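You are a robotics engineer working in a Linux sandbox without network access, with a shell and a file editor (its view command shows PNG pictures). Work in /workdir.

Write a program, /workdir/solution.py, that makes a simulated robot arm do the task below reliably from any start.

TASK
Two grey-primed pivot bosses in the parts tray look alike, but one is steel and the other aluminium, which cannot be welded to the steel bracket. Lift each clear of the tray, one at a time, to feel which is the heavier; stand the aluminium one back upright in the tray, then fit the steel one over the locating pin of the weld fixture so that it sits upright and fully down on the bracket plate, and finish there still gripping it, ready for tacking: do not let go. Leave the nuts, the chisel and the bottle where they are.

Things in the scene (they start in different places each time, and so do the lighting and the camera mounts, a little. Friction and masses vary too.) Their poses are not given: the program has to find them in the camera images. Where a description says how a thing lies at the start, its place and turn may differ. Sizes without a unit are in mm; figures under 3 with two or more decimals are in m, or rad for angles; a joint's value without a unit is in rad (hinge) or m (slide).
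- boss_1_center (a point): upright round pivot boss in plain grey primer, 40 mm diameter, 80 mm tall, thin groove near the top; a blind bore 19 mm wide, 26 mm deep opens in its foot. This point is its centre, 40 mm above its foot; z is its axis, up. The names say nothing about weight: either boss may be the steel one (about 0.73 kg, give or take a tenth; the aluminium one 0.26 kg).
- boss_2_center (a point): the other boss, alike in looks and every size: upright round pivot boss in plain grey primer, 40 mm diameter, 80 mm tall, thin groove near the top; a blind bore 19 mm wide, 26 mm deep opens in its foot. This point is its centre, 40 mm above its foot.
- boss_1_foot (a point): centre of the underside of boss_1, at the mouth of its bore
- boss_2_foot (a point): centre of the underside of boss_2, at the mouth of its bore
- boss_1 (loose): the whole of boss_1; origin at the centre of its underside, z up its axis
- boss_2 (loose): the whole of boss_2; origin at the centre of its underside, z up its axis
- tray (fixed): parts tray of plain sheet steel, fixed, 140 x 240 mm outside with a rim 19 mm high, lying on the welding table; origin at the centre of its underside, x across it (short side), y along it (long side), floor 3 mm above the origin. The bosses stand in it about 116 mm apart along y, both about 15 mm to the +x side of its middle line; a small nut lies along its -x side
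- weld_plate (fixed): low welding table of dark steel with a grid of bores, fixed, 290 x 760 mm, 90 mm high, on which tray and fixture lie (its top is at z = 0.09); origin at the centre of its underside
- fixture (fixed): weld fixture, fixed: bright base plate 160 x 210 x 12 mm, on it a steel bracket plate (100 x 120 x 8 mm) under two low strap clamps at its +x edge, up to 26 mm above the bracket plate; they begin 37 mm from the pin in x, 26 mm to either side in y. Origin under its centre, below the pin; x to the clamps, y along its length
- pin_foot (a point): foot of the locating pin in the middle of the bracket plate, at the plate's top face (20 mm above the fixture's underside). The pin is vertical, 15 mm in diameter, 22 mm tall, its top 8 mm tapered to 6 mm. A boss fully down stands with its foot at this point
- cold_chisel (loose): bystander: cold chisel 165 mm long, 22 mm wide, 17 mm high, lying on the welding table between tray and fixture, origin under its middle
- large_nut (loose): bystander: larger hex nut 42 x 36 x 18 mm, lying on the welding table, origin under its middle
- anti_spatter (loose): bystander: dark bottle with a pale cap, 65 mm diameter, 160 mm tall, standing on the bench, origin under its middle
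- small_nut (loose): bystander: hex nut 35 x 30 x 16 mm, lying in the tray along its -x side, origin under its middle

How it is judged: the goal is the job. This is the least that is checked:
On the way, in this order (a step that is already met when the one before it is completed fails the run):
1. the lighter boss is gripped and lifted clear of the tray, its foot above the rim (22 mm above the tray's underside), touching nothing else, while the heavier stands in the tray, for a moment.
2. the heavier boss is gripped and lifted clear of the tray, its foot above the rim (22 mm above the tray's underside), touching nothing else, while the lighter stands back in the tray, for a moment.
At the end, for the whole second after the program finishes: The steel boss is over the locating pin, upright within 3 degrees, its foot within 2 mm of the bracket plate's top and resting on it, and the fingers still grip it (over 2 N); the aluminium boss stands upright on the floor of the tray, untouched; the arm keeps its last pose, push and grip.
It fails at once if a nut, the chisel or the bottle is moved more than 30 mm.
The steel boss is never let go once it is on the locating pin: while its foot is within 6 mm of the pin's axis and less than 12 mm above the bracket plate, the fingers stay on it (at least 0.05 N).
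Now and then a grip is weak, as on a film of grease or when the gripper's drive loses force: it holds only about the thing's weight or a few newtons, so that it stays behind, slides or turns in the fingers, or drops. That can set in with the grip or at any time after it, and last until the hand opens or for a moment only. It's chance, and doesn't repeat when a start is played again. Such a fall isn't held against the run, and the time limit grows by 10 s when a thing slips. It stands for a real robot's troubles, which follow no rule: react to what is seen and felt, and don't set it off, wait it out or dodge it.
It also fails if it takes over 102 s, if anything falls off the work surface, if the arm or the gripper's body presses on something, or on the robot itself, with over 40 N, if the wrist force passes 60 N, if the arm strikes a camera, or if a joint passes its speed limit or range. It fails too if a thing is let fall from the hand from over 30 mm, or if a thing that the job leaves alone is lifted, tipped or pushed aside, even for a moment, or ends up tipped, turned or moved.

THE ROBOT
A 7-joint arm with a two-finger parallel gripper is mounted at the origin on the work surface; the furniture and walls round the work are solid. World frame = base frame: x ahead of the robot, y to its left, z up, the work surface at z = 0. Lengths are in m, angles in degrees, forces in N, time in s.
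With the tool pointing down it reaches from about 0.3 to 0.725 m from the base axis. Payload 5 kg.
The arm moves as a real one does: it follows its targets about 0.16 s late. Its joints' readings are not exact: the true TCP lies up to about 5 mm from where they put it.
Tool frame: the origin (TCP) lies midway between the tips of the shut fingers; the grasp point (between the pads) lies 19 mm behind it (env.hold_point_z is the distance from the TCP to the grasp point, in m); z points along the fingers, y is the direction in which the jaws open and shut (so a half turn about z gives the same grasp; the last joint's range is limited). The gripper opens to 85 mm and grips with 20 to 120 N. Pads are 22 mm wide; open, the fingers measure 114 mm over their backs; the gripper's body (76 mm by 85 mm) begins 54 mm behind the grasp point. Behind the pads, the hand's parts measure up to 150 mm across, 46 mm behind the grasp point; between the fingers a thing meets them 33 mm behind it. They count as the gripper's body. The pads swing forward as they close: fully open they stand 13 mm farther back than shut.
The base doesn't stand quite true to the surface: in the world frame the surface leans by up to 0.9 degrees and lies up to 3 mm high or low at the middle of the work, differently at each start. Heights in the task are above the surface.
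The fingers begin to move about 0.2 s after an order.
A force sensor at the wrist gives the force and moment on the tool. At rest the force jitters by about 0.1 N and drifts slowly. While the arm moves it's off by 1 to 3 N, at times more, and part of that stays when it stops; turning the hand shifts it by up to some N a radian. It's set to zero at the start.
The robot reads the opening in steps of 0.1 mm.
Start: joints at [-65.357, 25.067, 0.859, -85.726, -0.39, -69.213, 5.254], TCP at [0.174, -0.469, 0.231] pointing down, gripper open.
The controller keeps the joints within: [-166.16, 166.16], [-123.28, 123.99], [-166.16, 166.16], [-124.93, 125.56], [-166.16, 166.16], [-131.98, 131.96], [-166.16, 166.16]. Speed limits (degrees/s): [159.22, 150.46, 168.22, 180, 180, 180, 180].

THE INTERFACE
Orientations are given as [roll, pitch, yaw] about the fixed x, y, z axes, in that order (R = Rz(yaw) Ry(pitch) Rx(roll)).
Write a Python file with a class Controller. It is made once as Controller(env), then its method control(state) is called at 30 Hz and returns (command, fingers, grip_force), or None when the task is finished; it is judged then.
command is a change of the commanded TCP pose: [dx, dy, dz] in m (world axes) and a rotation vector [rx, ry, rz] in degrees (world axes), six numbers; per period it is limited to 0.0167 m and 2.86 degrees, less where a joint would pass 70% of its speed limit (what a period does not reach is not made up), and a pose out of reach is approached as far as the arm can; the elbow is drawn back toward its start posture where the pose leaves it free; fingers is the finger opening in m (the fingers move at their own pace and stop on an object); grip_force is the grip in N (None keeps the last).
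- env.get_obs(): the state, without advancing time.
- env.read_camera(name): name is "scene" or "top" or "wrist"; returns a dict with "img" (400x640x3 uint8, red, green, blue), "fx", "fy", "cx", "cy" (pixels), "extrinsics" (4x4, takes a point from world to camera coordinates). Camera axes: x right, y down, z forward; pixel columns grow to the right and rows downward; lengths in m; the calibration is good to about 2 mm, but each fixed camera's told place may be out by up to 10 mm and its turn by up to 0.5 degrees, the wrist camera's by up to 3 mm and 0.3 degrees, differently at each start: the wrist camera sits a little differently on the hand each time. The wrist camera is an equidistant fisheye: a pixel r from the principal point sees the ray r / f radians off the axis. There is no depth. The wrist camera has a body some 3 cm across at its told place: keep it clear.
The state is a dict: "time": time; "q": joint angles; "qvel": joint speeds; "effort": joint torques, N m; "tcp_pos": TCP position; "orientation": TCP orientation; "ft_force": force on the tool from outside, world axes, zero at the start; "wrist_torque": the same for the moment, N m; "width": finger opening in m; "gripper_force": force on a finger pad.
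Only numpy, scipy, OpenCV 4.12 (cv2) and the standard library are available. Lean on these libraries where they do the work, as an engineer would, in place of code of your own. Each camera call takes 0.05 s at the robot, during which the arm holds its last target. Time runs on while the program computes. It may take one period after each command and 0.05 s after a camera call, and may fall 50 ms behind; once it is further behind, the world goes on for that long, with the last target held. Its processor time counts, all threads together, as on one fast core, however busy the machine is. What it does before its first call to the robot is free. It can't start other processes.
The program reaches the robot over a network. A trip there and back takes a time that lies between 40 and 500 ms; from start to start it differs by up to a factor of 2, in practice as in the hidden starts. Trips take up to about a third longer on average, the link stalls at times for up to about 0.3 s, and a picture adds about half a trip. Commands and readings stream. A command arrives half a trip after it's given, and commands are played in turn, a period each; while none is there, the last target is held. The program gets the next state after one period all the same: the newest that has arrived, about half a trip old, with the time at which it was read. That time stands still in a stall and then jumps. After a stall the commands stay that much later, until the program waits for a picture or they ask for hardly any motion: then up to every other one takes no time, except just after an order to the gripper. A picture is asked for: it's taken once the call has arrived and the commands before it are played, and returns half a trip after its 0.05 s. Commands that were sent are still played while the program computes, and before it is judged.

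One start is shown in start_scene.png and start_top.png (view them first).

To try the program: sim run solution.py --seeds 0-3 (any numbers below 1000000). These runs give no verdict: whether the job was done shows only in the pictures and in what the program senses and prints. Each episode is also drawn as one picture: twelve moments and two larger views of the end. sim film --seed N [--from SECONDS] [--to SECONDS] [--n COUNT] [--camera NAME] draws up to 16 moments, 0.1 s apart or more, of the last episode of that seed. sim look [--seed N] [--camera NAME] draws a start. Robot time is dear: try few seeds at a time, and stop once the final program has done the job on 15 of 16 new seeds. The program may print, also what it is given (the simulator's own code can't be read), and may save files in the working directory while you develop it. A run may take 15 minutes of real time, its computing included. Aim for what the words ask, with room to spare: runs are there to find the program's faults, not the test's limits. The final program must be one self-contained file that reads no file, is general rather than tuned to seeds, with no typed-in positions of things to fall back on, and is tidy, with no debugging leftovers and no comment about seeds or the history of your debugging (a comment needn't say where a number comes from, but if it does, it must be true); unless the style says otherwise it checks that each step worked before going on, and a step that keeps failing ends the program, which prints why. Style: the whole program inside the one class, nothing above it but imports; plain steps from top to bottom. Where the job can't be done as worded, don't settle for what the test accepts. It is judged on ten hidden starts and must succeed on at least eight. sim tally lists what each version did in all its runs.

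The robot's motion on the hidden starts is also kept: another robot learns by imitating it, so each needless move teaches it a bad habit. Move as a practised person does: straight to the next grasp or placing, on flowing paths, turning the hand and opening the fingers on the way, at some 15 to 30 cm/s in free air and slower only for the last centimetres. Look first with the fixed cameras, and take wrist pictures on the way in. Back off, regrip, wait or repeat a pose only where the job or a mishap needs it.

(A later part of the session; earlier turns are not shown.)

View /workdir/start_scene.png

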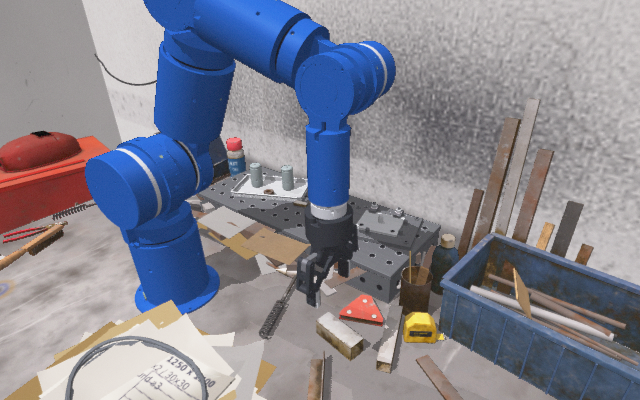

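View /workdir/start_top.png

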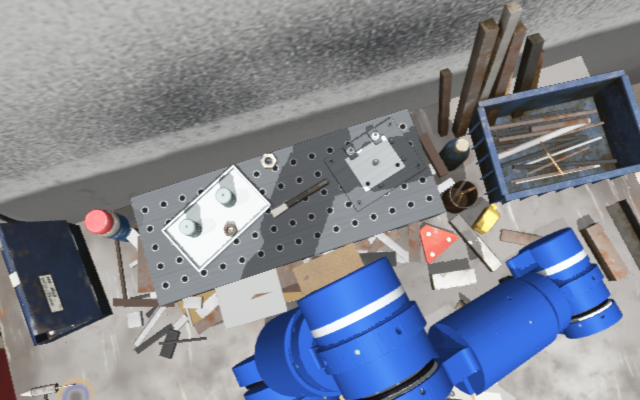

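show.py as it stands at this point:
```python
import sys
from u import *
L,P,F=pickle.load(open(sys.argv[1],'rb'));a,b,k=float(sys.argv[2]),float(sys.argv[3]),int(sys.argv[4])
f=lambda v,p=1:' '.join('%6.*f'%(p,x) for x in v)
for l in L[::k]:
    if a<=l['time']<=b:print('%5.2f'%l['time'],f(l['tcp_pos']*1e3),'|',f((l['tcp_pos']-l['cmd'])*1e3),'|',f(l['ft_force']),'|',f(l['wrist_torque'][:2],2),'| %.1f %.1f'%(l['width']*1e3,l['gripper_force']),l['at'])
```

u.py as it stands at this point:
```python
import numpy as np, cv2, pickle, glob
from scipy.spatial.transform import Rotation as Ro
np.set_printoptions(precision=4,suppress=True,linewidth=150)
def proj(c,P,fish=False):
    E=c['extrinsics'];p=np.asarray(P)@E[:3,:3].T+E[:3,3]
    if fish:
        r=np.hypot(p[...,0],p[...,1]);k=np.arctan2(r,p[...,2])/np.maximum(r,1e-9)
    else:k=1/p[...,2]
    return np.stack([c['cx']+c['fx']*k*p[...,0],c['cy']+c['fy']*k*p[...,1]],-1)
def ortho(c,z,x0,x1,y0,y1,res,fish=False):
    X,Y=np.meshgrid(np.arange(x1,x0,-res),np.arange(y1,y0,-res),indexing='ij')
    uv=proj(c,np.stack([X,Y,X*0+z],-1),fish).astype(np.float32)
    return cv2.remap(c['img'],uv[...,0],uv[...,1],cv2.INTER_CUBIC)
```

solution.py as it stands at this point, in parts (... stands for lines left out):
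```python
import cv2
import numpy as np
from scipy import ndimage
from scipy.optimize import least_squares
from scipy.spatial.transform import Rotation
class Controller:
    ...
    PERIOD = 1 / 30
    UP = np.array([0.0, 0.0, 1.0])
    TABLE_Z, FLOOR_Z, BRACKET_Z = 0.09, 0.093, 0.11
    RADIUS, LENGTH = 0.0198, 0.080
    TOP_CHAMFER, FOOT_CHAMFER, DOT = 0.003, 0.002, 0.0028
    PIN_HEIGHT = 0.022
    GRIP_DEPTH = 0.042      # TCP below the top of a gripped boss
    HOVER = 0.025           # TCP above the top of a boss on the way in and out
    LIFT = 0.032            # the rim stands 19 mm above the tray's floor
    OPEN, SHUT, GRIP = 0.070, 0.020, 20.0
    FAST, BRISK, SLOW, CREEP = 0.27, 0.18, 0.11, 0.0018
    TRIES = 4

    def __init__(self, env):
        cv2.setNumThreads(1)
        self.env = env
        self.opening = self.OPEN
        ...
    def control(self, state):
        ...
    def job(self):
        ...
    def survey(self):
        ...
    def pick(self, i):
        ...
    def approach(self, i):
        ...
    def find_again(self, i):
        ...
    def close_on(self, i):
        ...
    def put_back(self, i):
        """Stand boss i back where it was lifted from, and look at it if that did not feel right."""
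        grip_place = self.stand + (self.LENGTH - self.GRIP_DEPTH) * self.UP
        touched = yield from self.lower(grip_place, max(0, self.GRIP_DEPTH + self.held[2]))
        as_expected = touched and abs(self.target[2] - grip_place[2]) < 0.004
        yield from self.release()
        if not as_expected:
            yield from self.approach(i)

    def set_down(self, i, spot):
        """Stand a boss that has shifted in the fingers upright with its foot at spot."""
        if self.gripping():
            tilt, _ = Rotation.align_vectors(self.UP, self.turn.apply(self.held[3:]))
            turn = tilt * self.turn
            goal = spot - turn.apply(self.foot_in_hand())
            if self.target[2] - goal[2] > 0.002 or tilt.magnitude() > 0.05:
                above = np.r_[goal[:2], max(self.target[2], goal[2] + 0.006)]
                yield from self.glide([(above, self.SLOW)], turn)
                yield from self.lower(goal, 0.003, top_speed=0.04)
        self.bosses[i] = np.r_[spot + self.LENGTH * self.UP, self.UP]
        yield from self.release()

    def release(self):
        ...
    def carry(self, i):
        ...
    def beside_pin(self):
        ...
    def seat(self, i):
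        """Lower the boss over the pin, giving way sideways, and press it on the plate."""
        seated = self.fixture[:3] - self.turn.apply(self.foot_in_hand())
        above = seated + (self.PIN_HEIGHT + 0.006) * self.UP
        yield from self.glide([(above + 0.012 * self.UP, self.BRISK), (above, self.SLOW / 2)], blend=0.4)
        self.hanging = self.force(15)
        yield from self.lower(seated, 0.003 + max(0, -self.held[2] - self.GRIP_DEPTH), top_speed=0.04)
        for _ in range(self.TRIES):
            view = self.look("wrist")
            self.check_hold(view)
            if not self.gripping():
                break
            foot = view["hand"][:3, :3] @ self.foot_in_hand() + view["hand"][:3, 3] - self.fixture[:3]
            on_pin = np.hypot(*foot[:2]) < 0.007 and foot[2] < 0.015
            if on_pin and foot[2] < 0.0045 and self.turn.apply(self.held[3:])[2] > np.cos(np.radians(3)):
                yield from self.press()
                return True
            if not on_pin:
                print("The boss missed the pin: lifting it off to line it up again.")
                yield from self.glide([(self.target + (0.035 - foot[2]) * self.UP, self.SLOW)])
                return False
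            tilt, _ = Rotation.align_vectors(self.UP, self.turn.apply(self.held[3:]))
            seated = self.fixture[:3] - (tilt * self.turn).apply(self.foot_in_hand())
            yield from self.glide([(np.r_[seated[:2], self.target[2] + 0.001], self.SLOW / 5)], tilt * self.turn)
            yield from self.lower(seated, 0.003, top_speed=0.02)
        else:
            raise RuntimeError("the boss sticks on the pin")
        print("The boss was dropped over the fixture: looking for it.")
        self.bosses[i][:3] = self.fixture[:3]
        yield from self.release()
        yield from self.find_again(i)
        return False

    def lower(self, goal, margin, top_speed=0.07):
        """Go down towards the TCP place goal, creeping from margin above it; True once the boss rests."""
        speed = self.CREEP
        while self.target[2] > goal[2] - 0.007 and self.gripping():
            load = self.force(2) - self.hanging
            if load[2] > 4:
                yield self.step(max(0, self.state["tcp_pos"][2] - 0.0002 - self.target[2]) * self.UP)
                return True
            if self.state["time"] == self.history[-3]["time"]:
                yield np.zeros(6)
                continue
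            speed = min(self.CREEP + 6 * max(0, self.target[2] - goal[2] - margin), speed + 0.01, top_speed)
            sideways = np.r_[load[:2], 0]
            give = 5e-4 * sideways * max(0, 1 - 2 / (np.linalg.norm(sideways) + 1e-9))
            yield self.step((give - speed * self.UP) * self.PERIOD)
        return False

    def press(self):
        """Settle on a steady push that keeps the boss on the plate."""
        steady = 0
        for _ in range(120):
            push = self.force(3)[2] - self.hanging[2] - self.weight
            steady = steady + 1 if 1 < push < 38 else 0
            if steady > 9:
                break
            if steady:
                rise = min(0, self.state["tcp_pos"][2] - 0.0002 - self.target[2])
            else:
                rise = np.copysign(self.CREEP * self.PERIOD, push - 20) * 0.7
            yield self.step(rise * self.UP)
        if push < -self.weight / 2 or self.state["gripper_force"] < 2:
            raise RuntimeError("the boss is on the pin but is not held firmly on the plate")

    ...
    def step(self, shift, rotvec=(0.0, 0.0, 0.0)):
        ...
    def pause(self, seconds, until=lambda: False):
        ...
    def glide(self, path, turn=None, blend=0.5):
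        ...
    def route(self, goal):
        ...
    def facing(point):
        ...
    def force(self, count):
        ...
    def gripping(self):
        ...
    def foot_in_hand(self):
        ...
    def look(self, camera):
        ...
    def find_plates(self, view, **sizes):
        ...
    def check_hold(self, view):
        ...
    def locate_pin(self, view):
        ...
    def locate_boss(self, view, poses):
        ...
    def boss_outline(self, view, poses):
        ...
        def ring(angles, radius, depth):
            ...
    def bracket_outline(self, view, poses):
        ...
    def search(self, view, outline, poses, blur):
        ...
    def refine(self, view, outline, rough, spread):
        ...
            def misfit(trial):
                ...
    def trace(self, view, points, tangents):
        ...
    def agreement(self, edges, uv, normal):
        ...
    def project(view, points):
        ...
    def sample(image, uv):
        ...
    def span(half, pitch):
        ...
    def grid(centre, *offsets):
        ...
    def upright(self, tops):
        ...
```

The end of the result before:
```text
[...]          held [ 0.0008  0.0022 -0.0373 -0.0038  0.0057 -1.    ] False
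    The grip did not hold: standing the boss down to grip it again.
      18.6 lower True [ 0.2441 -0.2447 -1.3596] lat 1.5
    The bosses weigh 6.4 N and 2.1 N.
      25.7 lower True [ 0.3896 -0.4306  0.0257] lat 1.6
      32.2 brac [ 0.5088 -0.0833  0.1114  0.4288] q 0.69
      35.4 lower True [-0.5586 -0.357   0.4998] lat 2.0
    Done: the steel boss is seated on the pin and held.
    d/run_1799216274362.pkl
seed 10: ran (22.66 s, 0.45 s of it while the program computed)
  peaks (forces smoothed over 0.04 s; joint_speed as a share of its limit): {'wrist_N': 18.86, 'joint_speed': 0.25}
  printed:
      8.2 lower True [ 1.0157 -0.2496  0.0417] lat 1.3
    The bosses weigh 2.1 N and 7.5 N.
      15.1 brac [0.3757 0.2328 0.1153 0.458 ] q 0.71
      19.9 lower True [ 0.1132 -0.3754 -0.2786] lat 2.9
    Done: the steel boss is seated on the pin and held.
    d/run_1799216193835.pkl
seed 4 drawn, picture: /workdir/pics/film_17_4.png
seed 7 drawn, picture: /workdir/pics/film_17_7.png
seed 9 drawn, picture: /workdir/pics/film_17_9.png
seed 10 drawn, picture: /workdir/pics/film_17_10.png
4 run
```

```bash
cd /workdir; python3 show.py d/run_1799216207589.pkl 25.2 30 2;echo; python3 show.py d/run_1799216193751.pkl 18.4 30 2; echo;python3 show.py d/run_1799216274362.pkl 11.5 19.5 3; python3 -c "
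from u import *
L,P,F=pickle.load(open('d/run_1799216274362.pkl','rb'))
for i,n,p,q in F:print(P[i]['t'],p,q, (p[:3]-P[i]['hand'][:3,3])@P[i]['hand'][:3,:3])
cv2.imwrite('m.png',np.hstack([cv2.resize(P[i]['img'][150:390,250:470,::-1],None,fx=2,fy=2) for i in (2,4,6)]))"
```

View /workdir/m.png

```text
25.23  534.0 -204.6  176.8 |    0.2    0.5   16.3 |    0.8   -0.1   -6.9 |   0.01  -0.02 | 39.9 21.3 seat/lower/lower
25.29  534.2 -204.9  175.1 |    0.3    0.2   17.2 |    0.7   -0.1   -7.0 |   0.00  -0.02 | 39.9 21.3 seat/lower/lower
25.36  534.2 -205.3  173.4 |    0.3   -0.2   17.1 |    0.6   -0.3   -7.0 |  -0.00  -0.01 | 39.9 21.3 seat/lower/lower
25.42  534.2 -205.5  171.8 |    0.4   -0.4   16.6 |    0.5   -0.2   -7.3 |   0.00   0.00 | 39.9 21.3 seat/lower/lower
25.51  534.5 -205.7  169.4 |    0.6   -0.6   14.8 |    0.3   -0.7   -6.8 |  -0.00  -0.01 | 39.9 21.3 seat/lower/lower
25.57  534.6 -205.7  166.8 |    0.8   -0.6   12.7 |    0.8   -0.8   -7.0 |   0.00  -0.01 | 39.9 21.3 seat/lower/lower
25.64  534.5 -205.6  163.5 |    0.6   -0.5    9.7 |    0.7   -0.4   -7.4 |   0.01  -0.03 | 39.9 21.3 seat/lower/lower
25.68  534.3 -205.5  161.8 |    0.5   -0.4    8.2 |    0.5   -0.6   -7.0 |  -0.03   0.08 | 39.9 21.4 seat/lower/lower
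25.77  533.7 -205.4  157.5 |   -0.2   -0.3    4.0 |    0.1   -0.6   -7.2 |  -0.00   0.04 | 39.9 21.3 seat/lower/lower
25.83  533.6 -205.4  156.0 |   -0.2   -0.3    2.7 |    0.4   -0.5   -7.6 |   0.00   0.02 | 39.9 21.3 seat/lower/lower
25.86  533.7 -205.4  155.6 |   -0.2   -0.3    2.4 |    0.2   -0.5   -7.2 |  -0.01   0.04 | 39.9 21.3 seat/lower/lower
25.98  533.8 -205.5  154.5 |   -0.1   -0.3    1.4 |   -0.2   -0.5   -6.7 |  -0.01   0.12 | 39.9 21.3 seat/lower/lower
25.98  533.8 -205.5  154.4 |   -0.1   -0.3    1.4 |   -0.1   -0.3   -6.7 |  -0.01   0.12 | 39.9 21.3 seat/lower/lower
26.09  533.7 -205.4  153.6 |   -0.1   -0.3    0.7 |    0.2   -0.5   -7.0 |  -0.02   0.07 | 39.9 21.3 seat/lower/lower
26.14  533.7 -205.4  153.2 |   -0.2   -0.3    0.4 |    0.4   -0.0   -6.9 |  -0.01   0.04 | 39.9 21.3 seat/lower/lower
26.24  533.6 -205.3  152.6 |   -0.2   -0.2   -0.1 |    0.5   -0.2   -7.0 |   0.00   0.01 | 39.9 21.3 seat/lower/lower
26.28  533.6 -205.3  152.4 |   -0.3   -0.2   -0.2 |   -1.1    1.6    3.3 |   0.30   0.28 | 39.9 22.0 seat/lower/lower
26.79  533.8 -205.6  152.2 |   -0.0   -0.5    0.2 |   -5.2    6.1   36.0 |   1.14   1.02 | 39.9 24.3 seat/press
26.86  533.8 -205.6  152.2 |   -0.0   -0.5    0.2 |   -5.0    6.5   36.7 |   1.24   1.01 | 39.9 24.4 seat/press
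26.92  533.8 -205.6  152.2 |   -0.0   -0.5    0.2 |   -5.1    6.7   36.6 |   1.26   1.01 | 39.9 24.4 seat/press
26.99  533.8 -205.6  152.2 |   -0.0   -0.5    0.2 |   -5.1    6.8   36.8 |   1.26   1.00 | 39.9 24.4 seat/press
27.06  533.8 -205.6  152.2 |   -0.0   -0.5    0.2 |   -5.1    6.8   36.8 |   1.26   1.01 | 39.9 24.4 

18.43  532.3 -127.3  165.3 |    0.9   -0.5   10.8 |   -0.4    0.3   -6.6 |   0.05   0.01 | 39.8 21.2 seat/lower/lower
18.49  532.0 -127.2  162.1 |    0.6   -0.4    7.9 |   -1.3    0.4   -6.0 |  -0.02   0.27 | 39.8 21.2 seat/lower/lower
18.54  531.4 -127.2  159.8 |    0.0   -0.4    5.7 |   -1.0    0.4   -7.1 |  -0.00   0.12 | 39.8 21.1 seat/lower/lower
18.62  531.2 -127.1  156.9 |   -0.1   -0.3    3.0 |   -0.3    0.2   -7.8 |   0.04   0.05 | 39.8 21.2 seat/lower/lower
18.68  531.2 -127.1  155.8 |   -0.1   -0.3    2.0 |   -0.6    0.5   -7.4 |   0.05   0.06 | 39.8 21.2 seat/lower/lower
18.76  531.4 -127.1  155.1 |    0.0   -0.3    1.4 |   -0.7    0.2   -7.2 |   0.03   0.08 | 39.8 21.2 seat/lower/lower
18.82  531.3 -127.1  154.6 |   -0.0   -0.3    1.0 |   -0.5    0.4   -6.8 |   0.04   0.06 | 39.8 21.2 seat/lower/lower
18.89  531.3 -127.1  154.1 |   -0.1   -0.3    0.6 |   -0.5    0.4   -6.8 |   0.05   0.02 | 39.8 21.2 seat/lower/lower
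18.95  531.2 -127.1  153.7 |   -0.2   -0.3    0.3 |   -0.5    0.3   -6.9 |   0.04   0.02 | 39.8 21.2 seat/lower/lower
19.02  531.1 -127.1  153.1 |   -0.3   -0.3   -0.1 |   -0.3    0.3   -6.8 |   0.05  -0.00 | 39.8 21.2 seat/lower/lower
19.09  531.3 -127.3  152.9 |   -0.0   -0.5   -0.2 |    0.4    0.6    4.5 |   0.28  -0.07 | 39.8 22.6 seat/lower/lower
19.46  531.6 -127.7  152.6 |    0.2   -0.8    0.2 |   -3.5    2.6   31.7 |   1.03   0.46 | 39.8 26.4 seat/press
19.55  531.6 -127.6  152.6 |    0.2   -0.8    0.2 |   -2.9    2.6   31.2 |   1.02   0.39 | 39.8 26.3 seat/press
19.62  531.6 -127.7  152.6 |    0.2   -0.8    0.2 |   -3.2    2.8   31.5 |   1.11   0.40 | 39.8 26.3 seat/press
19.68  531.6 -127.7  152.6 |    0.2   -0.8    0.2 |   -3.1    2.9   31.4 |   1.09   0.40 | 39.8 26.3 seat/press
19.75  531.7 -127.7  152.6 |    0.3   -0.9    0.2 |   -6.2    3.8   36.7 |   1.27   1.00 | 39.8 26.8 

11.58  416.1  311.0  195.7 |    9.6    2.8   36.9 |   -0.3    0.8    1.1 |   0.05  -0.03 | 70.0 0.0 pick/close_on/glide
11.65  413.7  309.5  189.8 |    7.2    1.3   41.9 |   -1.2    0.1   -0.3 |   0.01  -0.02 | 70.0 0.0 pick/close_on/glide
11.74  408.8  307.4  179.5 |    2.2   -0.8   41.4 |   -0.8    0.8   -0.4 |  -0.00   0.03 | 70.0 0.0 pick/close_on/glide
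11.88  406.6  307.7  165.1 |    0.0   -0.5   32.0 |   -1.1    0.5    0.7 |   0.01   0.01 | 70.0 0.0 pick/close_on/glide
11.97  406.7  308.2  154.8 |    0.1   -0.0   22.5 |   -0.8    0.7    0.5 |   0.01  -0.01 | 70.0 0.0 pick/close_on/glide
12.08  406.7  307.8  143.7 |    0.1   -0.4   11.4 |   -1.0    1.0   -0.5 |   0.01   0.00 | 70.0 0.0 pick/close_on/pause
12.12  406.5  307.5  140.6 |   -0.1   -0.7    8.3 |   -0.9    1.6   -1.3 |   0.01  -0.00 | 70.0 0.0 pick/close_on/pause
12.28  406.1  307.1  132.6 |   -0.5   -1.1    0.3 |   -0.5    0.7   -0.4 |   0.01  -0.00 | 70.0 0.0 pick/close_on/pause
12.38  406.5  307.5  132.5 |   -0.1   -0.7    0.2 |   -0.6    0.9   -0.0 |   0.01  -0.01 | 70.0 0.0 pick/close_on/pause
12.47  406.4  307.7  132.5 |   -0.2   -0.5    0.2 |   -0.8    1.0   -0.1 |   0.00   0.00 | 59.5 0.0 pick/close_on/pause
12.58  406.2  307.6  132.6 |   -0.4   -0.6    0.3 |   -0.7    0.7    0.3 |   0.07   0.05 | 43.1 0.3 pick/close_on/pause
12.67  406.2  307.3  132.7 |   -0.4   -0.9   -0.5 |    0.2    1.9    7.8 |   0.34  -0.06 | 39.8 20.0 pick/glide
12.78  405.9  307.0  132.8 |   -0.7   -1.2   -5.9 |   -0.0    1.0    2.3 |   0.15  -0.08 | 39.8 19.9 pick/glide
12.88  405.6  306.9  132.8 |   -1.0   -1.3  -15.9 |   -0.4    0.8    0.5 |   0.06  -0.02 | 39.1 15.1 pick/glide
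12.98  405.2  306.5  132.2 |   -1.4   -1.7  -26.3 |   -0.4    0.7    1.4 |   0.04  -0.05 | 39.1 14.1 pick/glide
13.08  405.7  307.0  132.4 |   -0.9   -1.2  -31.2 |   -1.1    0.6   -1.4 |  -0.03   0.03 | 39.1 13.6 pick/glide
13.17  407.2  308.5  133.8 |    0.6    0.3  -30.5 |   -0.6    0.7   -1.1 |   0.05  -0.02 | 39.1 11.9 pick/glide
13.28  405.6  307.2  139.1 |   -1.0   -1.0  -25.2 |   -0.6    0.4   -2.7 |  -0.00   0.02 | 38.8 22.2 pick/pause
13.82  406.6  307.8  165.6 |    0.1   -0.4    1.3 |   -0.7    0.8   -2.6 |   0.00   0.01 | 38.8 22.2 pick/pause
13.91  406.8  308.0  165.8 |    0.2   -0.2    1.5 |   -0.8    0.6   -2.5 |   0.01   0.01 | 38.8 22.2 pick/pause
14.01  407.1  308.3  166.1 |    0.6    0.1    1.8 |   -0.7    0.7   -2.6 |   0.00   0.00 | 38.8 22.2 pick/set_down/glide
14.12  407.1  308.2  166.1 |    1.0   -0.0    1.8 |   -0.7    0.6   -2.6 |   0.00   0.01 | 38.8 22.2 pick/set_down/glide
14.22  406.8  308.2  166.1 |    1.5   -0.2    1.8 |   -0.7    0.8   -2.6 |   0.01   0.02 | 38.8 22.2 pick/set_down/glide
14.31  406.8  307.8  166.2 |    2.2   -0.7    1.9 |   -0.9    0.5   -2.8 |  -0.02   0.04 | 38.8 22.2 pick/set_down/glide
14.41  407.1  308.1  166.4 |    2.7   -0.4    2.1 |   -0.4    0.6   -2.4 |   0.01  -0.00 | 38.8 22.2 pick/set_down/glide
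14.53  406.2  308.3  165.5 |    1.8   -0.3    2.3 |   -0.3    0.8   -2.7 |  -0.00   0.01 | 38.8 22.2 pick/set_down/lower/lower
14.62  405.0  308.5  164.9 |    0.7   -0.0    5.4 |   -0.6    0.7   -2.6 |   0.01   0.01 | 38.8 22.2 pick/set_down/lower/lower
14.72  404.3  308.7  164.7 |   -0.1    0.2    9.3 |   -0.7    0.6   -2.4 |   0.02   0.02 | 38.8 22.2 pick/set_down/lower/lower
14.82  404.0  308.6  164.6 |   -0.4    0.1   13.2 |   -0.7    0.7   -2.0 |   0.01   0.02 | 38.8 22.2 pick/set_down/lower/lower
14.92  403.8  308.1  163.7 |   -0.5   -0.5   16.2 |   -0.5    0.8   -2.1 |   0.02   0.01 | 38.8 22.2 pick/set_down/lower/lower
15.02  405.2  308.7  161.3 |    0.8    0.2   17.3 |    0.3    1.7   -1.7 |   0.06  -0.04 | 38.8 22.2 pick/set_down/lower/lower
15.12  405.8  309.0  156.8 |    1.4    0.5   14.7 |   -0.7    1.2   -2.2 |   0.03  -0.01 | 38.8 22.2 pick/set_down/lower/lower
15.21  404.9  308.0  152.0 |    0.6   -0.5   10.9 |   -1.0    0.6   -2.4 |   0.01   0.02 | 38.8 22.2 pick/set_down/lower/lower
15.32  404.8  307.7  147.5 |    0.4   -0.8    6.8 |   -0.6    0.6   -2.6 |   0.02   0.01 | 38.8 22.2 pick/set_down/lower/lower
15.43  404.5  307.9  144.1 |    0.1   -0.6    3.7 |   -0.7    0.8   -2.8 |   0.03   0.02 | 38.8 22.2 pick/set_down/lower/lower
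15.53  404.4  308.0  142.4 |    0.1   -0.5    2.2 |   -0.7    0.7   -2.6 |   0.02   0.02 | 38.8 22.2 pick/set_down/lower/lower
15.62  404.5  308.1  141.7 |    0.1   -0.4    1.7 |   -0.7    0.7   -2.3 |   0.01   0.02 | 38.8 22.2 pick/set_down/lower/lower
15.70  404.6  308.2  141.4 |    0.2   -0.3    1.6 |   -0.8    0.7   -2.4 |   0.02   0.02 | 38.8 22.2 pick/set_down/lower/lower
15.80  404.6  308.2  141.2 |    0.2   -0.3    1.5 |   -0.8    0.6   -2.2 |   0.01   0.01 | 38.8 22.2 pick/set_down/lower/lower
15.93  404.5  308.2  140.8 |    0.2   -0.3    1.4 |   -0.6    0.8   -2.3 |   0.01   0.01 | 38.8 22.2 pick/set_down/lower/lower
16.02  404.5  308.2  140.6 |    0.1   -0.3    1.3 |   -0.7    0.9   -2.2 |   0.02   0.01 | 38.8 22.2 pick/set_down/lower/lower
16.12  404.4  308.2  140.3 |    0.1   -0.4    1.2 |   -0.6    0.8   -2.3 |   0.01   0.01 | 38.8 22.2 pick/set_down/lower/lower
16.23  404.4  308.1  140.1 |    0.0   -0.4    1.2 |   -0.7    0.7   -2.2 |   0.01   0.01 | 38.8 22.2 pick/set_down/lower/lower
16.32  404.4  308.1  139.9 |    0.0   -0.4    1.1 |   -0.8    0.8   -2.3 |   0.02   0.01 | 38.8 22.2 pick/set_down/lower/lower
16.42  404.4  308.1  139.7 |   -0.0   -0.4    1.1 |   -0.7    0.9   -2.2 |   0.02   0.01 | 38.8 22.2 pick/set_down/lower/lower
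16.52  404.3  308.1  139.5 |   -0.0   -0.4    1.1 |   -0.8    0.7   -2.2 |   0.01   0.01 | 38.8 22.2 pick/set_down/lower/lower
16.62  404.3  308.1  139.3 |   -0.0   -0.5    1.1 |   -0.7    0.8   -2.4 |   0.02   0.01 | 38.8 22.2 pick/set_down/lower/lower
16.71  404.3  308.0  139.2 |   -0.1   -0.5    1.1 |   -0.7    0.7   -2.4 |   0.02   0.01 | 38.8 22.2 pick/set_down/lower/lower
16.82  404.3  308.0  138.9 |   -0.1   -0.5    1.1 |   -0.7    0.7   -2.4 |   0.02   0.02 | 38.8 22.2 pick/set_down/lower/lower
16.92  404.3  308.0  138.8 |   -0.1   -0.5    1.1 |   -0.8    0.4   -2.4 |   0.02   0.01 | 38.8 22.2 pick/set_down/lower/lower
17.02  404.3  308.0  138.6 |   -0.1   -0.5    1.1 |   -0.9    0.6   -2.3 |   0.02   0.02 | 38.8 22.2 pick/set_down/lower/lower
17.09  404.3  308.0  138.5 |   -0.1   -0.5    1.1 |   -0.8    0.5   -2.3 |   0.01   0.02 | 38.8 22.2 pick/set_down/lower/lower
17.22  404.3  308.0  138.2 |   -0.1   -0.5    1.0 |   -0.8    0.6   -2.3 |   0.01   0.01 | 38.8 22.2 pick/set_down/lower/lower
17.32  404.3  308.0  138.0 |   -0.1   -0.5    1.0 |   -0.7    0.5   -2.5 |   0.01   0.01 | 38.8 22.2 pick/set_down/lower/lower
17.42  404.3  308.1  137.9 |   -0.1   -0.5    1.1 |   -0.6    0.4   -2.3 |   0.02   0.02 | 38.8 22.2 pick/set_down/lower/lower
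17.52  404.3  308.1  137.7 |   -0.0   -0.4    1.1 |   -0.8    0.5   -2.3 |   0.01   0.02 | 38.8 22.2 pick/set_down/lower/lower
17.60  404.3  308.1  137.5 |   -0.0   -0.5    1.1 |   -0.8    0.6   -2.2 |   0.01   0.01 | 38.8 22.2 pick/set_down/lower/lower
17.70  404.3  308.1  137.4 |   -0.0   -0.4    1.1 |   -0.6    0.6   -2.3 |   0.02   0.01 | 38.8 22.2 pick/set_down/lower/lower
17.82  404.4  308.1  137.2 |   -0.0   -0.4    1.1 |   -0.8    0.7   -2.3 |   0.01   0.02 | 38.8 22.2 pick/set_down/lower/lower
17.91  404.4  308.1  137.0 |    0.0   -0.4    1.1 |   -0.8    0.7   -2.2 |   0.00   0.02 | 38.8 22.2 pick/set_down/lower/lower
18.02  404.4  308.1  136.8 |    0.0   -0.4    1.1 |   -0.7    0.8   -2.2 |   0.01   0.01 | 38.8 22.2 pick/set_down/lower/lower
18.12  404.4  308.2  136.7 |    0.1   -0.4    1.2 |   -0.9    0.5   -2.2 |   0.01   0.02 | 38.8 22.2 pick/set_down/lower/lower
18.23  404.5  308.2  136.5 |    0.1   -0.3    1.2 |   -0.8    0.8   -2.1 |   0.02   0.03 | 38.8 22.2 pick/set_down/lower/lower
18.29  404.5  308.2  136.4 |    0.1   -0.3    1.2 |   -0.8    0.7   -2.2 |   0.02   0.01 | 38.8 22.2 pick/set_down/lower/lower
18.43  404.5  308.2  136.2 |    0.2   -0.3    1.2 |   -0.8    0.5   -2.3 |   0.02   0.02 | 38.8 22.2 pick/set_down/lower/lower
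18.52  404.6  308.3  136.1 |    0.2   -0.3    1.3 |   -0.8    0.7    0.9 |   0.07   0.08 | 38.8 22.6 pick/set_down/lower/lower
18.60  404.6  308.3  136.1 |    0.3   -0.2    0.2 |   -1.1    0.9    4.0 |   0.11   0.20 | 38.8 23.0 pick/set_down/release/pause
18.72  404.7  308.3  136.0 |    0.3   -0.2    0.1 |   -1.7    0.9    8.3 |   0.12   0.35 | 38.8 23.6 pick/set_down/release/pause
18.82  404.7  308.3  136.0 |    0.3   -0.2    0.1 |   -1.6    1.0    9.6 |   0.18   0.35 | 38.8 23.8 pick/set_down/release/pause
18.93  404.7  308.3  136.0 |    0.3   -0.2    0.1 |   -1.3    1.2    8.7 |   0.20   0.28 | 38.8 23.7 pick/set_down/release/pause
19.02  404.6  308.2  136.0 |    0.3   -0.3   -0.1 |   -0.8    0.8    0.1 |   0.01   0.01 | 49.6 0.0 pick/approach/glide
19.12  404.6  308.2  136.0 |    0.3   -0.3   -2.4 |   -0.9    0.7   -0.1 |   0.01   0.00 | 63.0 0.0 pick/approach/glide
19.21  404.6  308.1  136.0 |    0.3   -0.4  -10.3 |   -0.8    0.7    0.1 |   0.02   0.00 | 70.0 0.0 pick/approach/glide
19.32  404.4  308.3  136.0 |    0.0   -0.2  -24.4 |   -0.7    0.7    0.0 |   0.02   0.01 | 70.0 0.0 pick/approach/glide
19.41  404.4  308.3  136.0 |   -0.2   -0.1  -41.0 |   -0.6    0.6   -0.0 |   0.02   0.00 | 70.0 0.0 pick/approach/glide
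4.2083 [0.4598 0.2024 0.175  0.0163 0.0018 0.9999] 0.890625 [-0.005  -0.0029  0.0259]
6.925 [0.4622 0.2012 0.2075 0.0041 0.0005 1.    ] 0.734375 [ 0.0008  0.0017 -0.0412]
10.725 [ 0.4066  0.3082  0.1743  0.0147 -0.0009  0.9999] 0.890625 [-0.0094 -0.0075  0.0265]
13.325 [ 0.4093  0.3072  0.2028 -0.0039 -0.0104  0.9999] 0.75 [ 0.0008  0.0022 -0.0373]
19.825 [0.4078 0.309  0.1756 0.0159 0.0037 0.9999] 0.96875 [ 0.0021 -0.0014  0.0223]
22.5167 [ 0.4085  0.3067  0.2071  0.0055 -0.0036  0.9999] 0.765625 [-0.0011  0.0018 -0.0402]
27.3833 [0.4617 0.2014 0.1755 0.0148 0.0023 0.9999] 0.9375 [0.0012 0.0033 0.0258]
30.0917 [0.4623 0.1995 0.2076 0.0034 0.001  1.    ] 0.734375 [-0.0007  0.0017 -0.0411]
32.1667 [ 0.4934 -0.0421  0.2524 -0.0078  0.0002  1.    ] 0.65625 [-0.001   0.0019 -0.0404]
32.1667 [ 0.5088 -0.0833  0.1114  0.4288] 0.6944444444444444 [0.0193 0.04   0.101 ]
35.3667 [ 0.5084 -0.0838  0.192   0.0072 -0.0019  1.    ] 0.78125 [-0.0013  0.002  -0.04  ]
```

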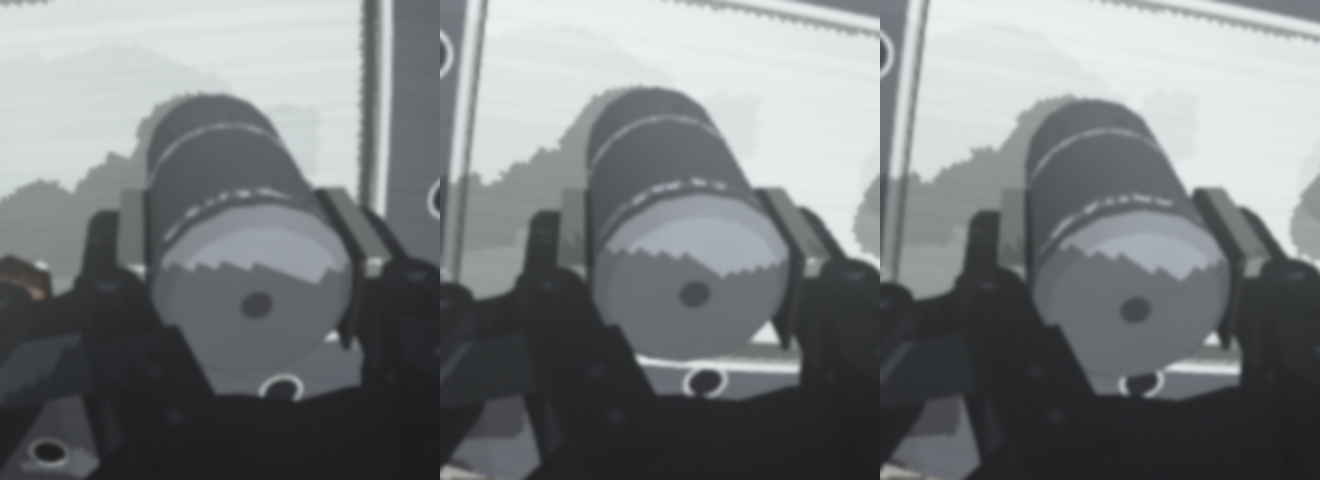

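```bash
cd /workdir; python3 - <<'E'
s=open('solution.py').read()
def R(a,b):
    global s
    assert s.count(a)==1,a
    s=s.replace(a,b)
R("0.11, 0.0018","0.11, 0.002")
R("        yield from self.lower(seated, 0.003 + max(0, -self.held[2] - self.GRIP_DEPTH), top_speed=0.04)",
"""        # If the boss looks deeper in the hand than it was gripped, the foot may be that much lower.
        doubt = max(0, 0.001 - self.held[2] - self.GRIP_DEPTH)
        yield from self.lower(seated, 0.003 + doubt, top_speed=0.035)""")
R("self.CREEP + 6 * max","self.CREEP + 4 * max")
R("""max(0, self.state["tcp_pos"][2] - 0.0002 - self.target[2])""","""max(0, self.state["tcp_pos"][2] + 0.0002 - self.target[2])""")
R("""min(0, self.state["tcp_pos"][2] - 0.0002 - self.target[2])""","""min(0, self.state["tcp_pos"][2] - self.target[2])""")
R("1 < push < 38","1 < push < 32")
R("self.lower(goal, 0.003, top_speed=0.04)","self.lower(goal, 0.002, top_speed=0.04)")
R("self.lower(grip_place, max(0, self.GRIP_DEPTH + self.held[2]))","self.lower(grip_place, max(0, self.GRIP_DEPTH + self.held[2] - 0.001))")
open('solution.py','w').write(s)
E
cat > emu.txt <<'E'
class Emu(Logged):
    """Emulated mishap: the fingers are ordered open for N ticks, D ticks into step AT."""
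    def control(s, st):
        r=super().control(st)
        if r and (s.where().startswith(AT) or hasattr(s,'k')):
            s.k=getattr(s,'k',0)+1
            if D<=s.k<D+N: r=(r[0],W,r[2])
        return r
Controller=Emu
E
emu(){ (cat solution.py wrap.txt; echo "AT,D,N,W='$2',$3,$4,$5"; cat emu.txt) > emu_$1.py; sim run emu_$1.py --seeds $1 | grep -v ' boss \[.*q 0.[6-9]\|held \[.*True' > emu_$1.log; }
emu 7 carry 35 8 0.045 & emu 10 carry 25 8 0.045 & emu 4 carry 30 1 0.0405 & wait; cat emu_7.log emu_10.log emu_4.log
```

```text
seed 7: ran (20.56 s, 0.95 s of it while the program computed)
  peaks (forces smoothed over 0.04 s; joint_speed as a share of its limit): {'wrist_N': 19.78, 'joint_speed': 0.2}
  printed:
      8.9 lower True [-0.2475 -0.1179 -0.1685] lat 1.5
    The bosses weigh 1.9 N and 8.0 N.
      16.1 boss [ 0.4806 -0.0329  0.2591  0.0236 -0.0022  0.9998] q 0.30
      16.1 boss [ 0.466  -0.0339  0.2624 -0.4066  0.04    0.912 ] q 0.25
         held [ 0.0019 -0.0003 -0.0426 -0.007   0.0065 -1.    ] False
    The boss was dropped on the way: looking for it.
      18.4 boss [ 0.5324  0.0483  0.1276  0.0034 -0.0847  0.9998] q 0.44
    Stopped: a boss has fallen over or is out of sight
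    d/run_1799216416544.pkl
seed 7 drawn, picture: /workdir/pics/film_18_7.png
1 run
seed 10: ran (19.42 s, 0.86 s of it while the program computed)
  peaks (forces smoothed over 0.04 s; joint_speed as a share of its limit): {'wrist_N': 30.35, 'joint_speed': 0.25}
  printed:
      8.2 lower True [ 1.7723 -0.3982  0.08  ] lat 1.4
    The bosses weigh 2.2 N and 7.2 N.
      15.2 boss [ 0.3746  0.1875  0.2551  0.0098 -0.0051  0.9999] q 0.20
      15.2 boss [0.3667 0.1731 0.1993 0.3384 0.214  0.9159] q 0.44
         held [-0.0193  0.0027  0.0107  0.4037 -0.005  -0.9149] False
    The boss was dropped on the way: looking for it.
      17.2 boss [0.5062 0.1696 0.1834 0.0119 0.0009 0.9999] q 0.34
    Stopped: a boss has fallen over or is out of sight
    d/run_1799216408534.pkl
seed 10 drawn, picture: /workdir/pics/film_19_10.png
1 run
seed 4: ran (38.08 s, 0.47 s of it while the program computed)
  peaks (forces smoothed over 0.04 s; joint_speed as a share of its limit): {'wrist_N': 44.07, 'joint_speed': 0.2}
  printed:
      9.1 lower True [ 0.0554  0.3448 -0.007 ] lat 2.0
         held [-0.0015  0.001  -0.0351 -0.0045  0.0011 -1.    ] False
    The grip did not hold: standing the boss down to grip it again.
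      19.3 lower True [ 0.1408 -0.3596 -3.8904] lat 1.1
    The bosses weigh 7.1 N and 2.1 N.
      25.3 lower True [ 0.2009 -0.1554  1.4411] lat 3.1
      32.2 brac [ 0.5326 -0.2049  0.1119  0.4715] q 0.81
      35.7 lower True [-0.285  -0.2199  1.3662] lat 5.7
    Done: the steel boss is seated on the pin and held.
    d/run_1799216488244.pkl
seed 4 drawn, picture: /workdir/pics/film_20_4.png
1 run
```

```bash
cd /workdir; python3 -c "
from u import *
I=[]
for n in ('1799216416544','1799216408534'):
    L,P,F=pickle.load(open('d/run_%s.pkl'%n,'rb'));I.append(np.hstack([P[-2]['img'],P[-1]['img']]))
L,P,F=pickle.load(open('d/run_1799216488244.pkl','rb'));I.append(np.hstack([P[2]['img'],P[4]['img']]))
for i,n,p,q in F:print(P[i]['t'],p,q, (p[:3]-P[i]['hand'][:3,3])@P[i]['hand'][:3,:3])
cv2.imwrite('m.png',np.vstack(I)[...,::-1])"; python3 show.py d/run_1799216488244.pkl 11.5 14.5 2;  python3 show.py d/run_1799216488244.pkl 34.5 40 2
```

View /workdir/m.png

```text
3.9667 [ 0.4425  0.1657  0.1766  0.0142 -0.0005  0.9999] 0.9375 [0.0118 0.0005 0.0238]
6.9667 [0.4451 0.1658 0.2093 0.0085 0.0009 0.9999] 0.796875 [ 0.0015  0.0004 -0.0415]
10.8667 [0.392  0.27   0.1777 0.0182 0.0024 0.9999] 0.90625 [ 0.0054 -0.0003  0.022 ]
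13.525 [ 0.3921  0.2685  0.204  -0.0075 -0.0069  0.9999] 0.78125 [-0.0015  0.001  -0.0351]
20.6167 [0.3927 0.2701 0.1769 0.0176 0.0003 0.9999] 0.921875 [0.0013 0.0016 0.024 ]
23.3583 [ 0.393   0.2709  0.2093 -0.0177 -0.008   0.9998] 0.703125 [ 0.0006 -0.     -0.0415]
27.05 [ 0.4435  0.1658  0.177   0.0172 -0.0007  0.9999] 0.890625 [0.0007 0.0026 0.0285]
29.7667 [0.4439 0.1654 0.2092 0.0098 0.0007 0.9999] 0.828125 [-0.0002  0.0005 -0.0413]
32.2167 [ 0.4935 -0.1643  0.2535  0.0006 -0.0026  1.    ] 0.796875 [-0.0004  0.0006 -0.0408]
32.2167 [ 0.5326 -0.2049  0.1119  0.4715] 0.8055555555555556 [0.0494 0.0231 0.1015]
35.725 [ 0.5336 -0.2059  0.1939  0.0144 -0.0061  0.9999] 0.828125 [-0.0002  0.0005 -0.0416]
11.53  384.8  267.5  198.7 |   -6.4   -2.2   19.0 |    1.2    0.1   -0.1 |   0.00  -0.03 | 70.0 0.0 pick/close_on/glide
11.60  384.7  267.6  198.7 |   -7.2   -2.3   26.1 |    1.3   -0.1   -0.0 |   0.00  -0.04 | 70.0 0.0 pick/close_on/glide
11.67  384.4  267.9  198.7 |   -7.6   -2.0   33.4 |    1.5    0.3   -0.1 |   0.02  -0.04 | 70.0 0.0 pick/close_on/glide
11.75  384.4  267.2  198.4 |   -7.7   -2.7   40.4 |    1.5    0.4    0.4 |   0.02  -0.04 | 70.0 0.0 pick/close_on/glide
11.82  386.5  267.3  195.0 |   -5.5   -2.7   44.4 |    1.0   -0.1    0.9 |   0.00  -0.02 | 70.0 0.0 pick/close_on/glide
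11.89  389.8  268.5  189.2 |   -2.2   -1.5   45.3 |    0.4   -0.3    1.2 |   0.00  -0.03 | 70.0 0.0 pick/close_on/glide
11.96  392.0  269.3  181.3 |   -0.0   -0.6   42.5 |    1.8   -0.2    1.3 |   0.02  -0.05 | 70.0 0.0 pick/close_on/glide
12.02  392.4  269.2  173.5 |    0.4   -0.7   37.2 |    1.4   -0.4    0.6 |   0.02  -0.05 | 70.0 0.0 pick/close_on/glide
12.08  391.9  268.6  165.1 |   -0.1   -1.3   29.4 |    1.6   -0.2   -0.1 |   0.01  -0.03 | 70.0 0.0 pick/close_on/glide
12.15  391.8  268.4  157.9 |   -0.2   -1.6   22.2 |    1.0   -0.2    0.2 |   0.01  -0.03 | 70.0 0.0 pick/close_on/pause
12.22  392.2  268.5  151.4 |    0.1   -1.5   15.7 |    1.3   -0.1   -0.2 |   0.00  -0.04 | 70.0 0.0 pick/close_on/pause
12.28  392.0  268.9  145.4 |   -0.0   -1.1    9.7 |    1.1    0.2   -0.2 |   0.01  -0.03 | 70.0 0.0 pick/close_on/pause
12.36  391.6  268.8  140.0 |   -0.4   -1.2    4.3 |    1.6   -0.2   -0.0 |   0.01  -0.03 | 70.0 0.0 pick/close_on/pause
12.43  391.5  268.8  137.1 |   -0.5   -1.1    1.5 |    1.1   -0.1   -0.4 |   0.01  -0.03 | 70.0 0.0 pick/close_on/pause
12.49  391.7  269.1  136.2 |   -0.4   -0.9    0.5 |    1.2   -0.2   -0.2 |   0.02  -0.03 | 70.0 0.0 pick/close_on/pause
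12.54  391.8  269.2  136.1 |   -0.2   -0.7    0.4 |    1.4   -0.2   -0.0 |   0.03  -0.02 | 70.0 0.0 pick/close_on/pause
12.61  391.7  269.2  136.1 |   -0.3   -0.7    0.4 |    1.4    0.1   -0.3 |   0.01  -0.04 | 66.5 0.0 pick/close_on/pause
12.68  391.6  269.1  136.2 |   -0.4   -0.9    0.5 |    1.6    0.0   -0.1 |   0.02  -0.03 | 55.7 0.0 pick/close_on/pause
12.76  391.4  268.9  136.3 |   -0.6   -1.0    0.6 |    1.3    0.1    0.1 |   0.01  -0.03 | 44.4 0.0 pick/close_on/pause
12.82  391.3  268.8  136.4 |   -0.7   -1.1    0.4 |    1.8    1.8   13.1 |   0.51   0.05 | 39.9 20.3 pick/glide
12.88  391.1  268.7  136.5 |   -0.9   -1.2   -1.3 |    2.9    2.0    8.8 |   0.51  -0.23 | 39.9 19.7 pick/glide
12.96  391.1  268.5  136.3 |   -1.0   -1.4   -5.8 |    3.9    3.3   21.2 |   0.90  -0.42 | 39.9 20.9 pick/glide
13.00  390.9  268.4  136.0 |   -1.1   -1.5  -12.5 |    0.6   -0.7   -0.9 |   0.02   0.09 | 38.9 18.4 pick/glide
13.09  390.4  268.1  135.4 |   -1.6   -1.8  -20.3 |    1.5    0.3    1.2 |   0.13  -0.03 | 38.9 16.8 pick/glide
13.16  390.4  268.2  135.2 |   -1.6   -1.8  -26.7 |    1.4   -0.2   -0.5 |   0.03  -0.01 | 38.9 16.3 pick/glide
13.20  390.8  268.6  135.5 |   -1.2   -1.4  -30.4 |    1.4   -0.3   -1.4 |  -0.05  -0.03 | 38.9 16.4 pick/glide
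13.27  392.2  269.8  136.6 |    0.2   -0.2  -30.9 |    1.6    0.5   -1.2 |   0.02  -0.05 | 38.9 17.6 pick/glide
13.36  391.4  269.1  139.4 |   -0.7   -0.8  -28.3 |    0.4    0.5   -2.0 |   0.08   0.00 | 38.9 16.7 pick/glide
13.42  390.9  268.8  143.6 |   -1.1   -1.2  -24.1 |    1.0    0.4   -3.5 |   0.00  -0.01 | 38.8 22.6 pick/pause
13.47  391.2  269.0  149.8 |   -0.8   -0.9  -17.9 |    1.3   -0.2   -2.8 |   0.01  -0.02 | 38.8 22.6 pick/pause
13.93  392.3  269.8  169.2 |    0.3   -0.2    1.5 |    1.3    0.1   -2.6 |   0.01  -0.03 | 38.8 22.7 pick/pause
13.97  392.4  269.8  169.3 |    0.4   -0.2    1.6 |    1.4    0.2   -2.6 |   0.02  -0.03 | 38.8 22.7 pick/pause
14.06  392.4  269.9  169.4 |    0.4   -0.1    1.7 |    1.2    0.0   -2.7 |   0.03  -0.02 | 38.8 22.7 pick/pause
14.13  392.4  269.9  169.4 |    0.4   -0.1    1.7 |    1.3   -0.0   -2.6 |   0.01  -0.03 | 38.8 22.7 pick/set_down/glide
14.20  392.4  269.9  169.4 |    0.4   -0.1    1.7 |    1.3   -0.3   -2.5 |   0.01  -0.03 | 38.8 22.7 pick/set_down/glide
14.27  392.4  270.0  169.4 |    0.4   -0.1    1.7 |    1.4    0.2   -2.7 |   0.01  -0.02 | 38.8 22.7 pick/set_down/glide
14.33  392.4  270.1  169.6 |    0.5   -0.1    1.9 |    1.2   -0.0   -2.9 |   0.02  -0.02 | 38.8 22.7 pick/set_down/glide
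14.39  392.5  270.0  169.7 |    0.6   -0.4    2.0 |    1.3    0.0   -2.6 |   0.02  -0.02 | 38.8 22.7 pick/set_down/glide
14.47  392.5  269.8  169.6 |    0.6   -0.6    1.9 |    1.3   -0.3   -2.3 |   0.01  -0.03 | 38.8 22.7 pick/set_down/glide
34.53  534.1 -205.3  170.0 |    0.1   -0.1   14.5 |    0.2   -0.4   -7.3 |   0.02   0.00 | 39.9 22.0 seat/lower/lower
34.61  534.4 -205.4  169.2 |    0.4   -0.2   14.1 |    0.5   -0.2   -6.8 |   0.01  -0.01 | 39.9 22.0 seat/lower/lower
34.68  534.9 -205.7  168.2 |    0.9   -0.5   13.5 |    0.9   -0.3   -6.9 |  -0.00  -0.03 | 39.9 22.0 seat/lower/lower
34.75  535.0 -205.9  166.5 |    0.9   -0.6   12.1 |    0.5   -0.3   -6.9 |  -0.01  -0.01 | 39.9 22.0 seat/lower/lower
34.82  534.6 -205.8  164.0 |    0.6   -0.6    9.8 |   -0.0    0.2   -7.5 |  -0.00  -0.02 | 39.9 22.0 seat/lower/lower
34.88  534.1 -205.7  161.3 |    0.1   -0.5    7.2 |   -0.1   -0.5   -6.4 |  -0.00   0.17 | 39.9 22.0 seat/lower/lower
34.96  533.8 -205.5  158.8 |   -0.2   -0.3    4.9 |    0.4   -0.6   -7.3 |  -0.02   0.07 | 39.9 21.9 seat/lower/lower
35.02  533.8 -205.5  157.5 |   -0.2   -0.3    3.7 |    0.1   -0.5   -7.0 |  -0.00   0.10 | 39.9 21.9 seat/lower/lower
35.09  533.9 -205.5  156.5 |   -0.1   -0.3    2.8 |   -0.0   -0.5   -6.9 |  -0.02   0.14 | 39.9 21.9 seat/lower/lower
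35.15  533.9 -205.5  156.0 |   -0.1   -0.3    2.4 |   -0.5   -0.4   -6.9 |  -0.01   0.18 | 39.9 21.9 seat/lower/lower
35.23  533.9 -205.6  155.3 |   -0.1   -0.4    1.9 |   -0.1   -0.5   -6.8 |  -0.03   0.17 | 39.9 21.9 seat/lower/lower
35.27  533.9 -205.6  154.9 |   -0.1   -0.3    1.7 |   -0.3   -0.5   -7.0 |  -0.03   0.17 | 39.9 21.9 seat/lower/lower
35.35  533.9 -205.5  154.4 |   -0.1   -0.3    1.3 |   -0.3   -0.6   -7.2 |  -0.02   0.14 | 39.9 21.9 seat/lower/lower
35.42  533.9 -205.5  153.9 |   -0.1   -0.3    0.9 |   -0.2   -0.5   -6.9 |  -0.02   0.11 | 39.9 21.9 seat/lower/lower
35.48  533.8 -205.5  153.5 |   -0.2   -0.3    0.7 |   -0.1   -0.5   -6.9 |  -0.03   0.10 | 39.9 21.9 seat/lower/lower
35.55  533.8 -205.4  153.1 |   -0.2   -0.2    0.4 |    0.1   -0.4   -6.9 |  -0.02   0.07 | 39.9 21.9 seat/lower/lower
35.62  533.7 -205.4  152.7 |   -0.3   -0.2    0.1 |    0.4   -0.3   -7.0 |  -0.01   0.02 | 39.9 21.9 seat/lower/lower
35.69  533.7 -205.4  152.5 |   -0.3   -0.2   -0.2 |   -2.1    2.6    8.7 |   0.53   0.44 | 39.9 23.0 seat/lower/lower
36.30  533.9 -205.6  152.3 |   -0.2   -0.4    0.0 |   -4.6    5.5   31.1 |   1.02   0.95 | 39.9 24.6 seat/press
36.38  533.9 -205.6  152.3 |   -0.2   -0.4    0.0 |   -4.5    5.9   31.6 |   1.07   0.93 | 39.9 24.6 seat/press
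36.41  533.9 -205.6  152.3 |   -0.2   -0.4    0.0 |   -4.6    5.9   31.4 |   1.10   0.93 | 39.9 24.6 seat/press
36.51  533.9 -205.6  152.3 |   -0.2   -0.4    0.0 |   -4.5    6.1   31.5 |   1.13   0.92 | 39.9 24.6 seat/press
36.56  533.9 -205.6  152.3 |   -0.2   -0.4    0.0 |   -4.5    6.4   31.5 |   1.19   0.90 | 39.9 24.6
```

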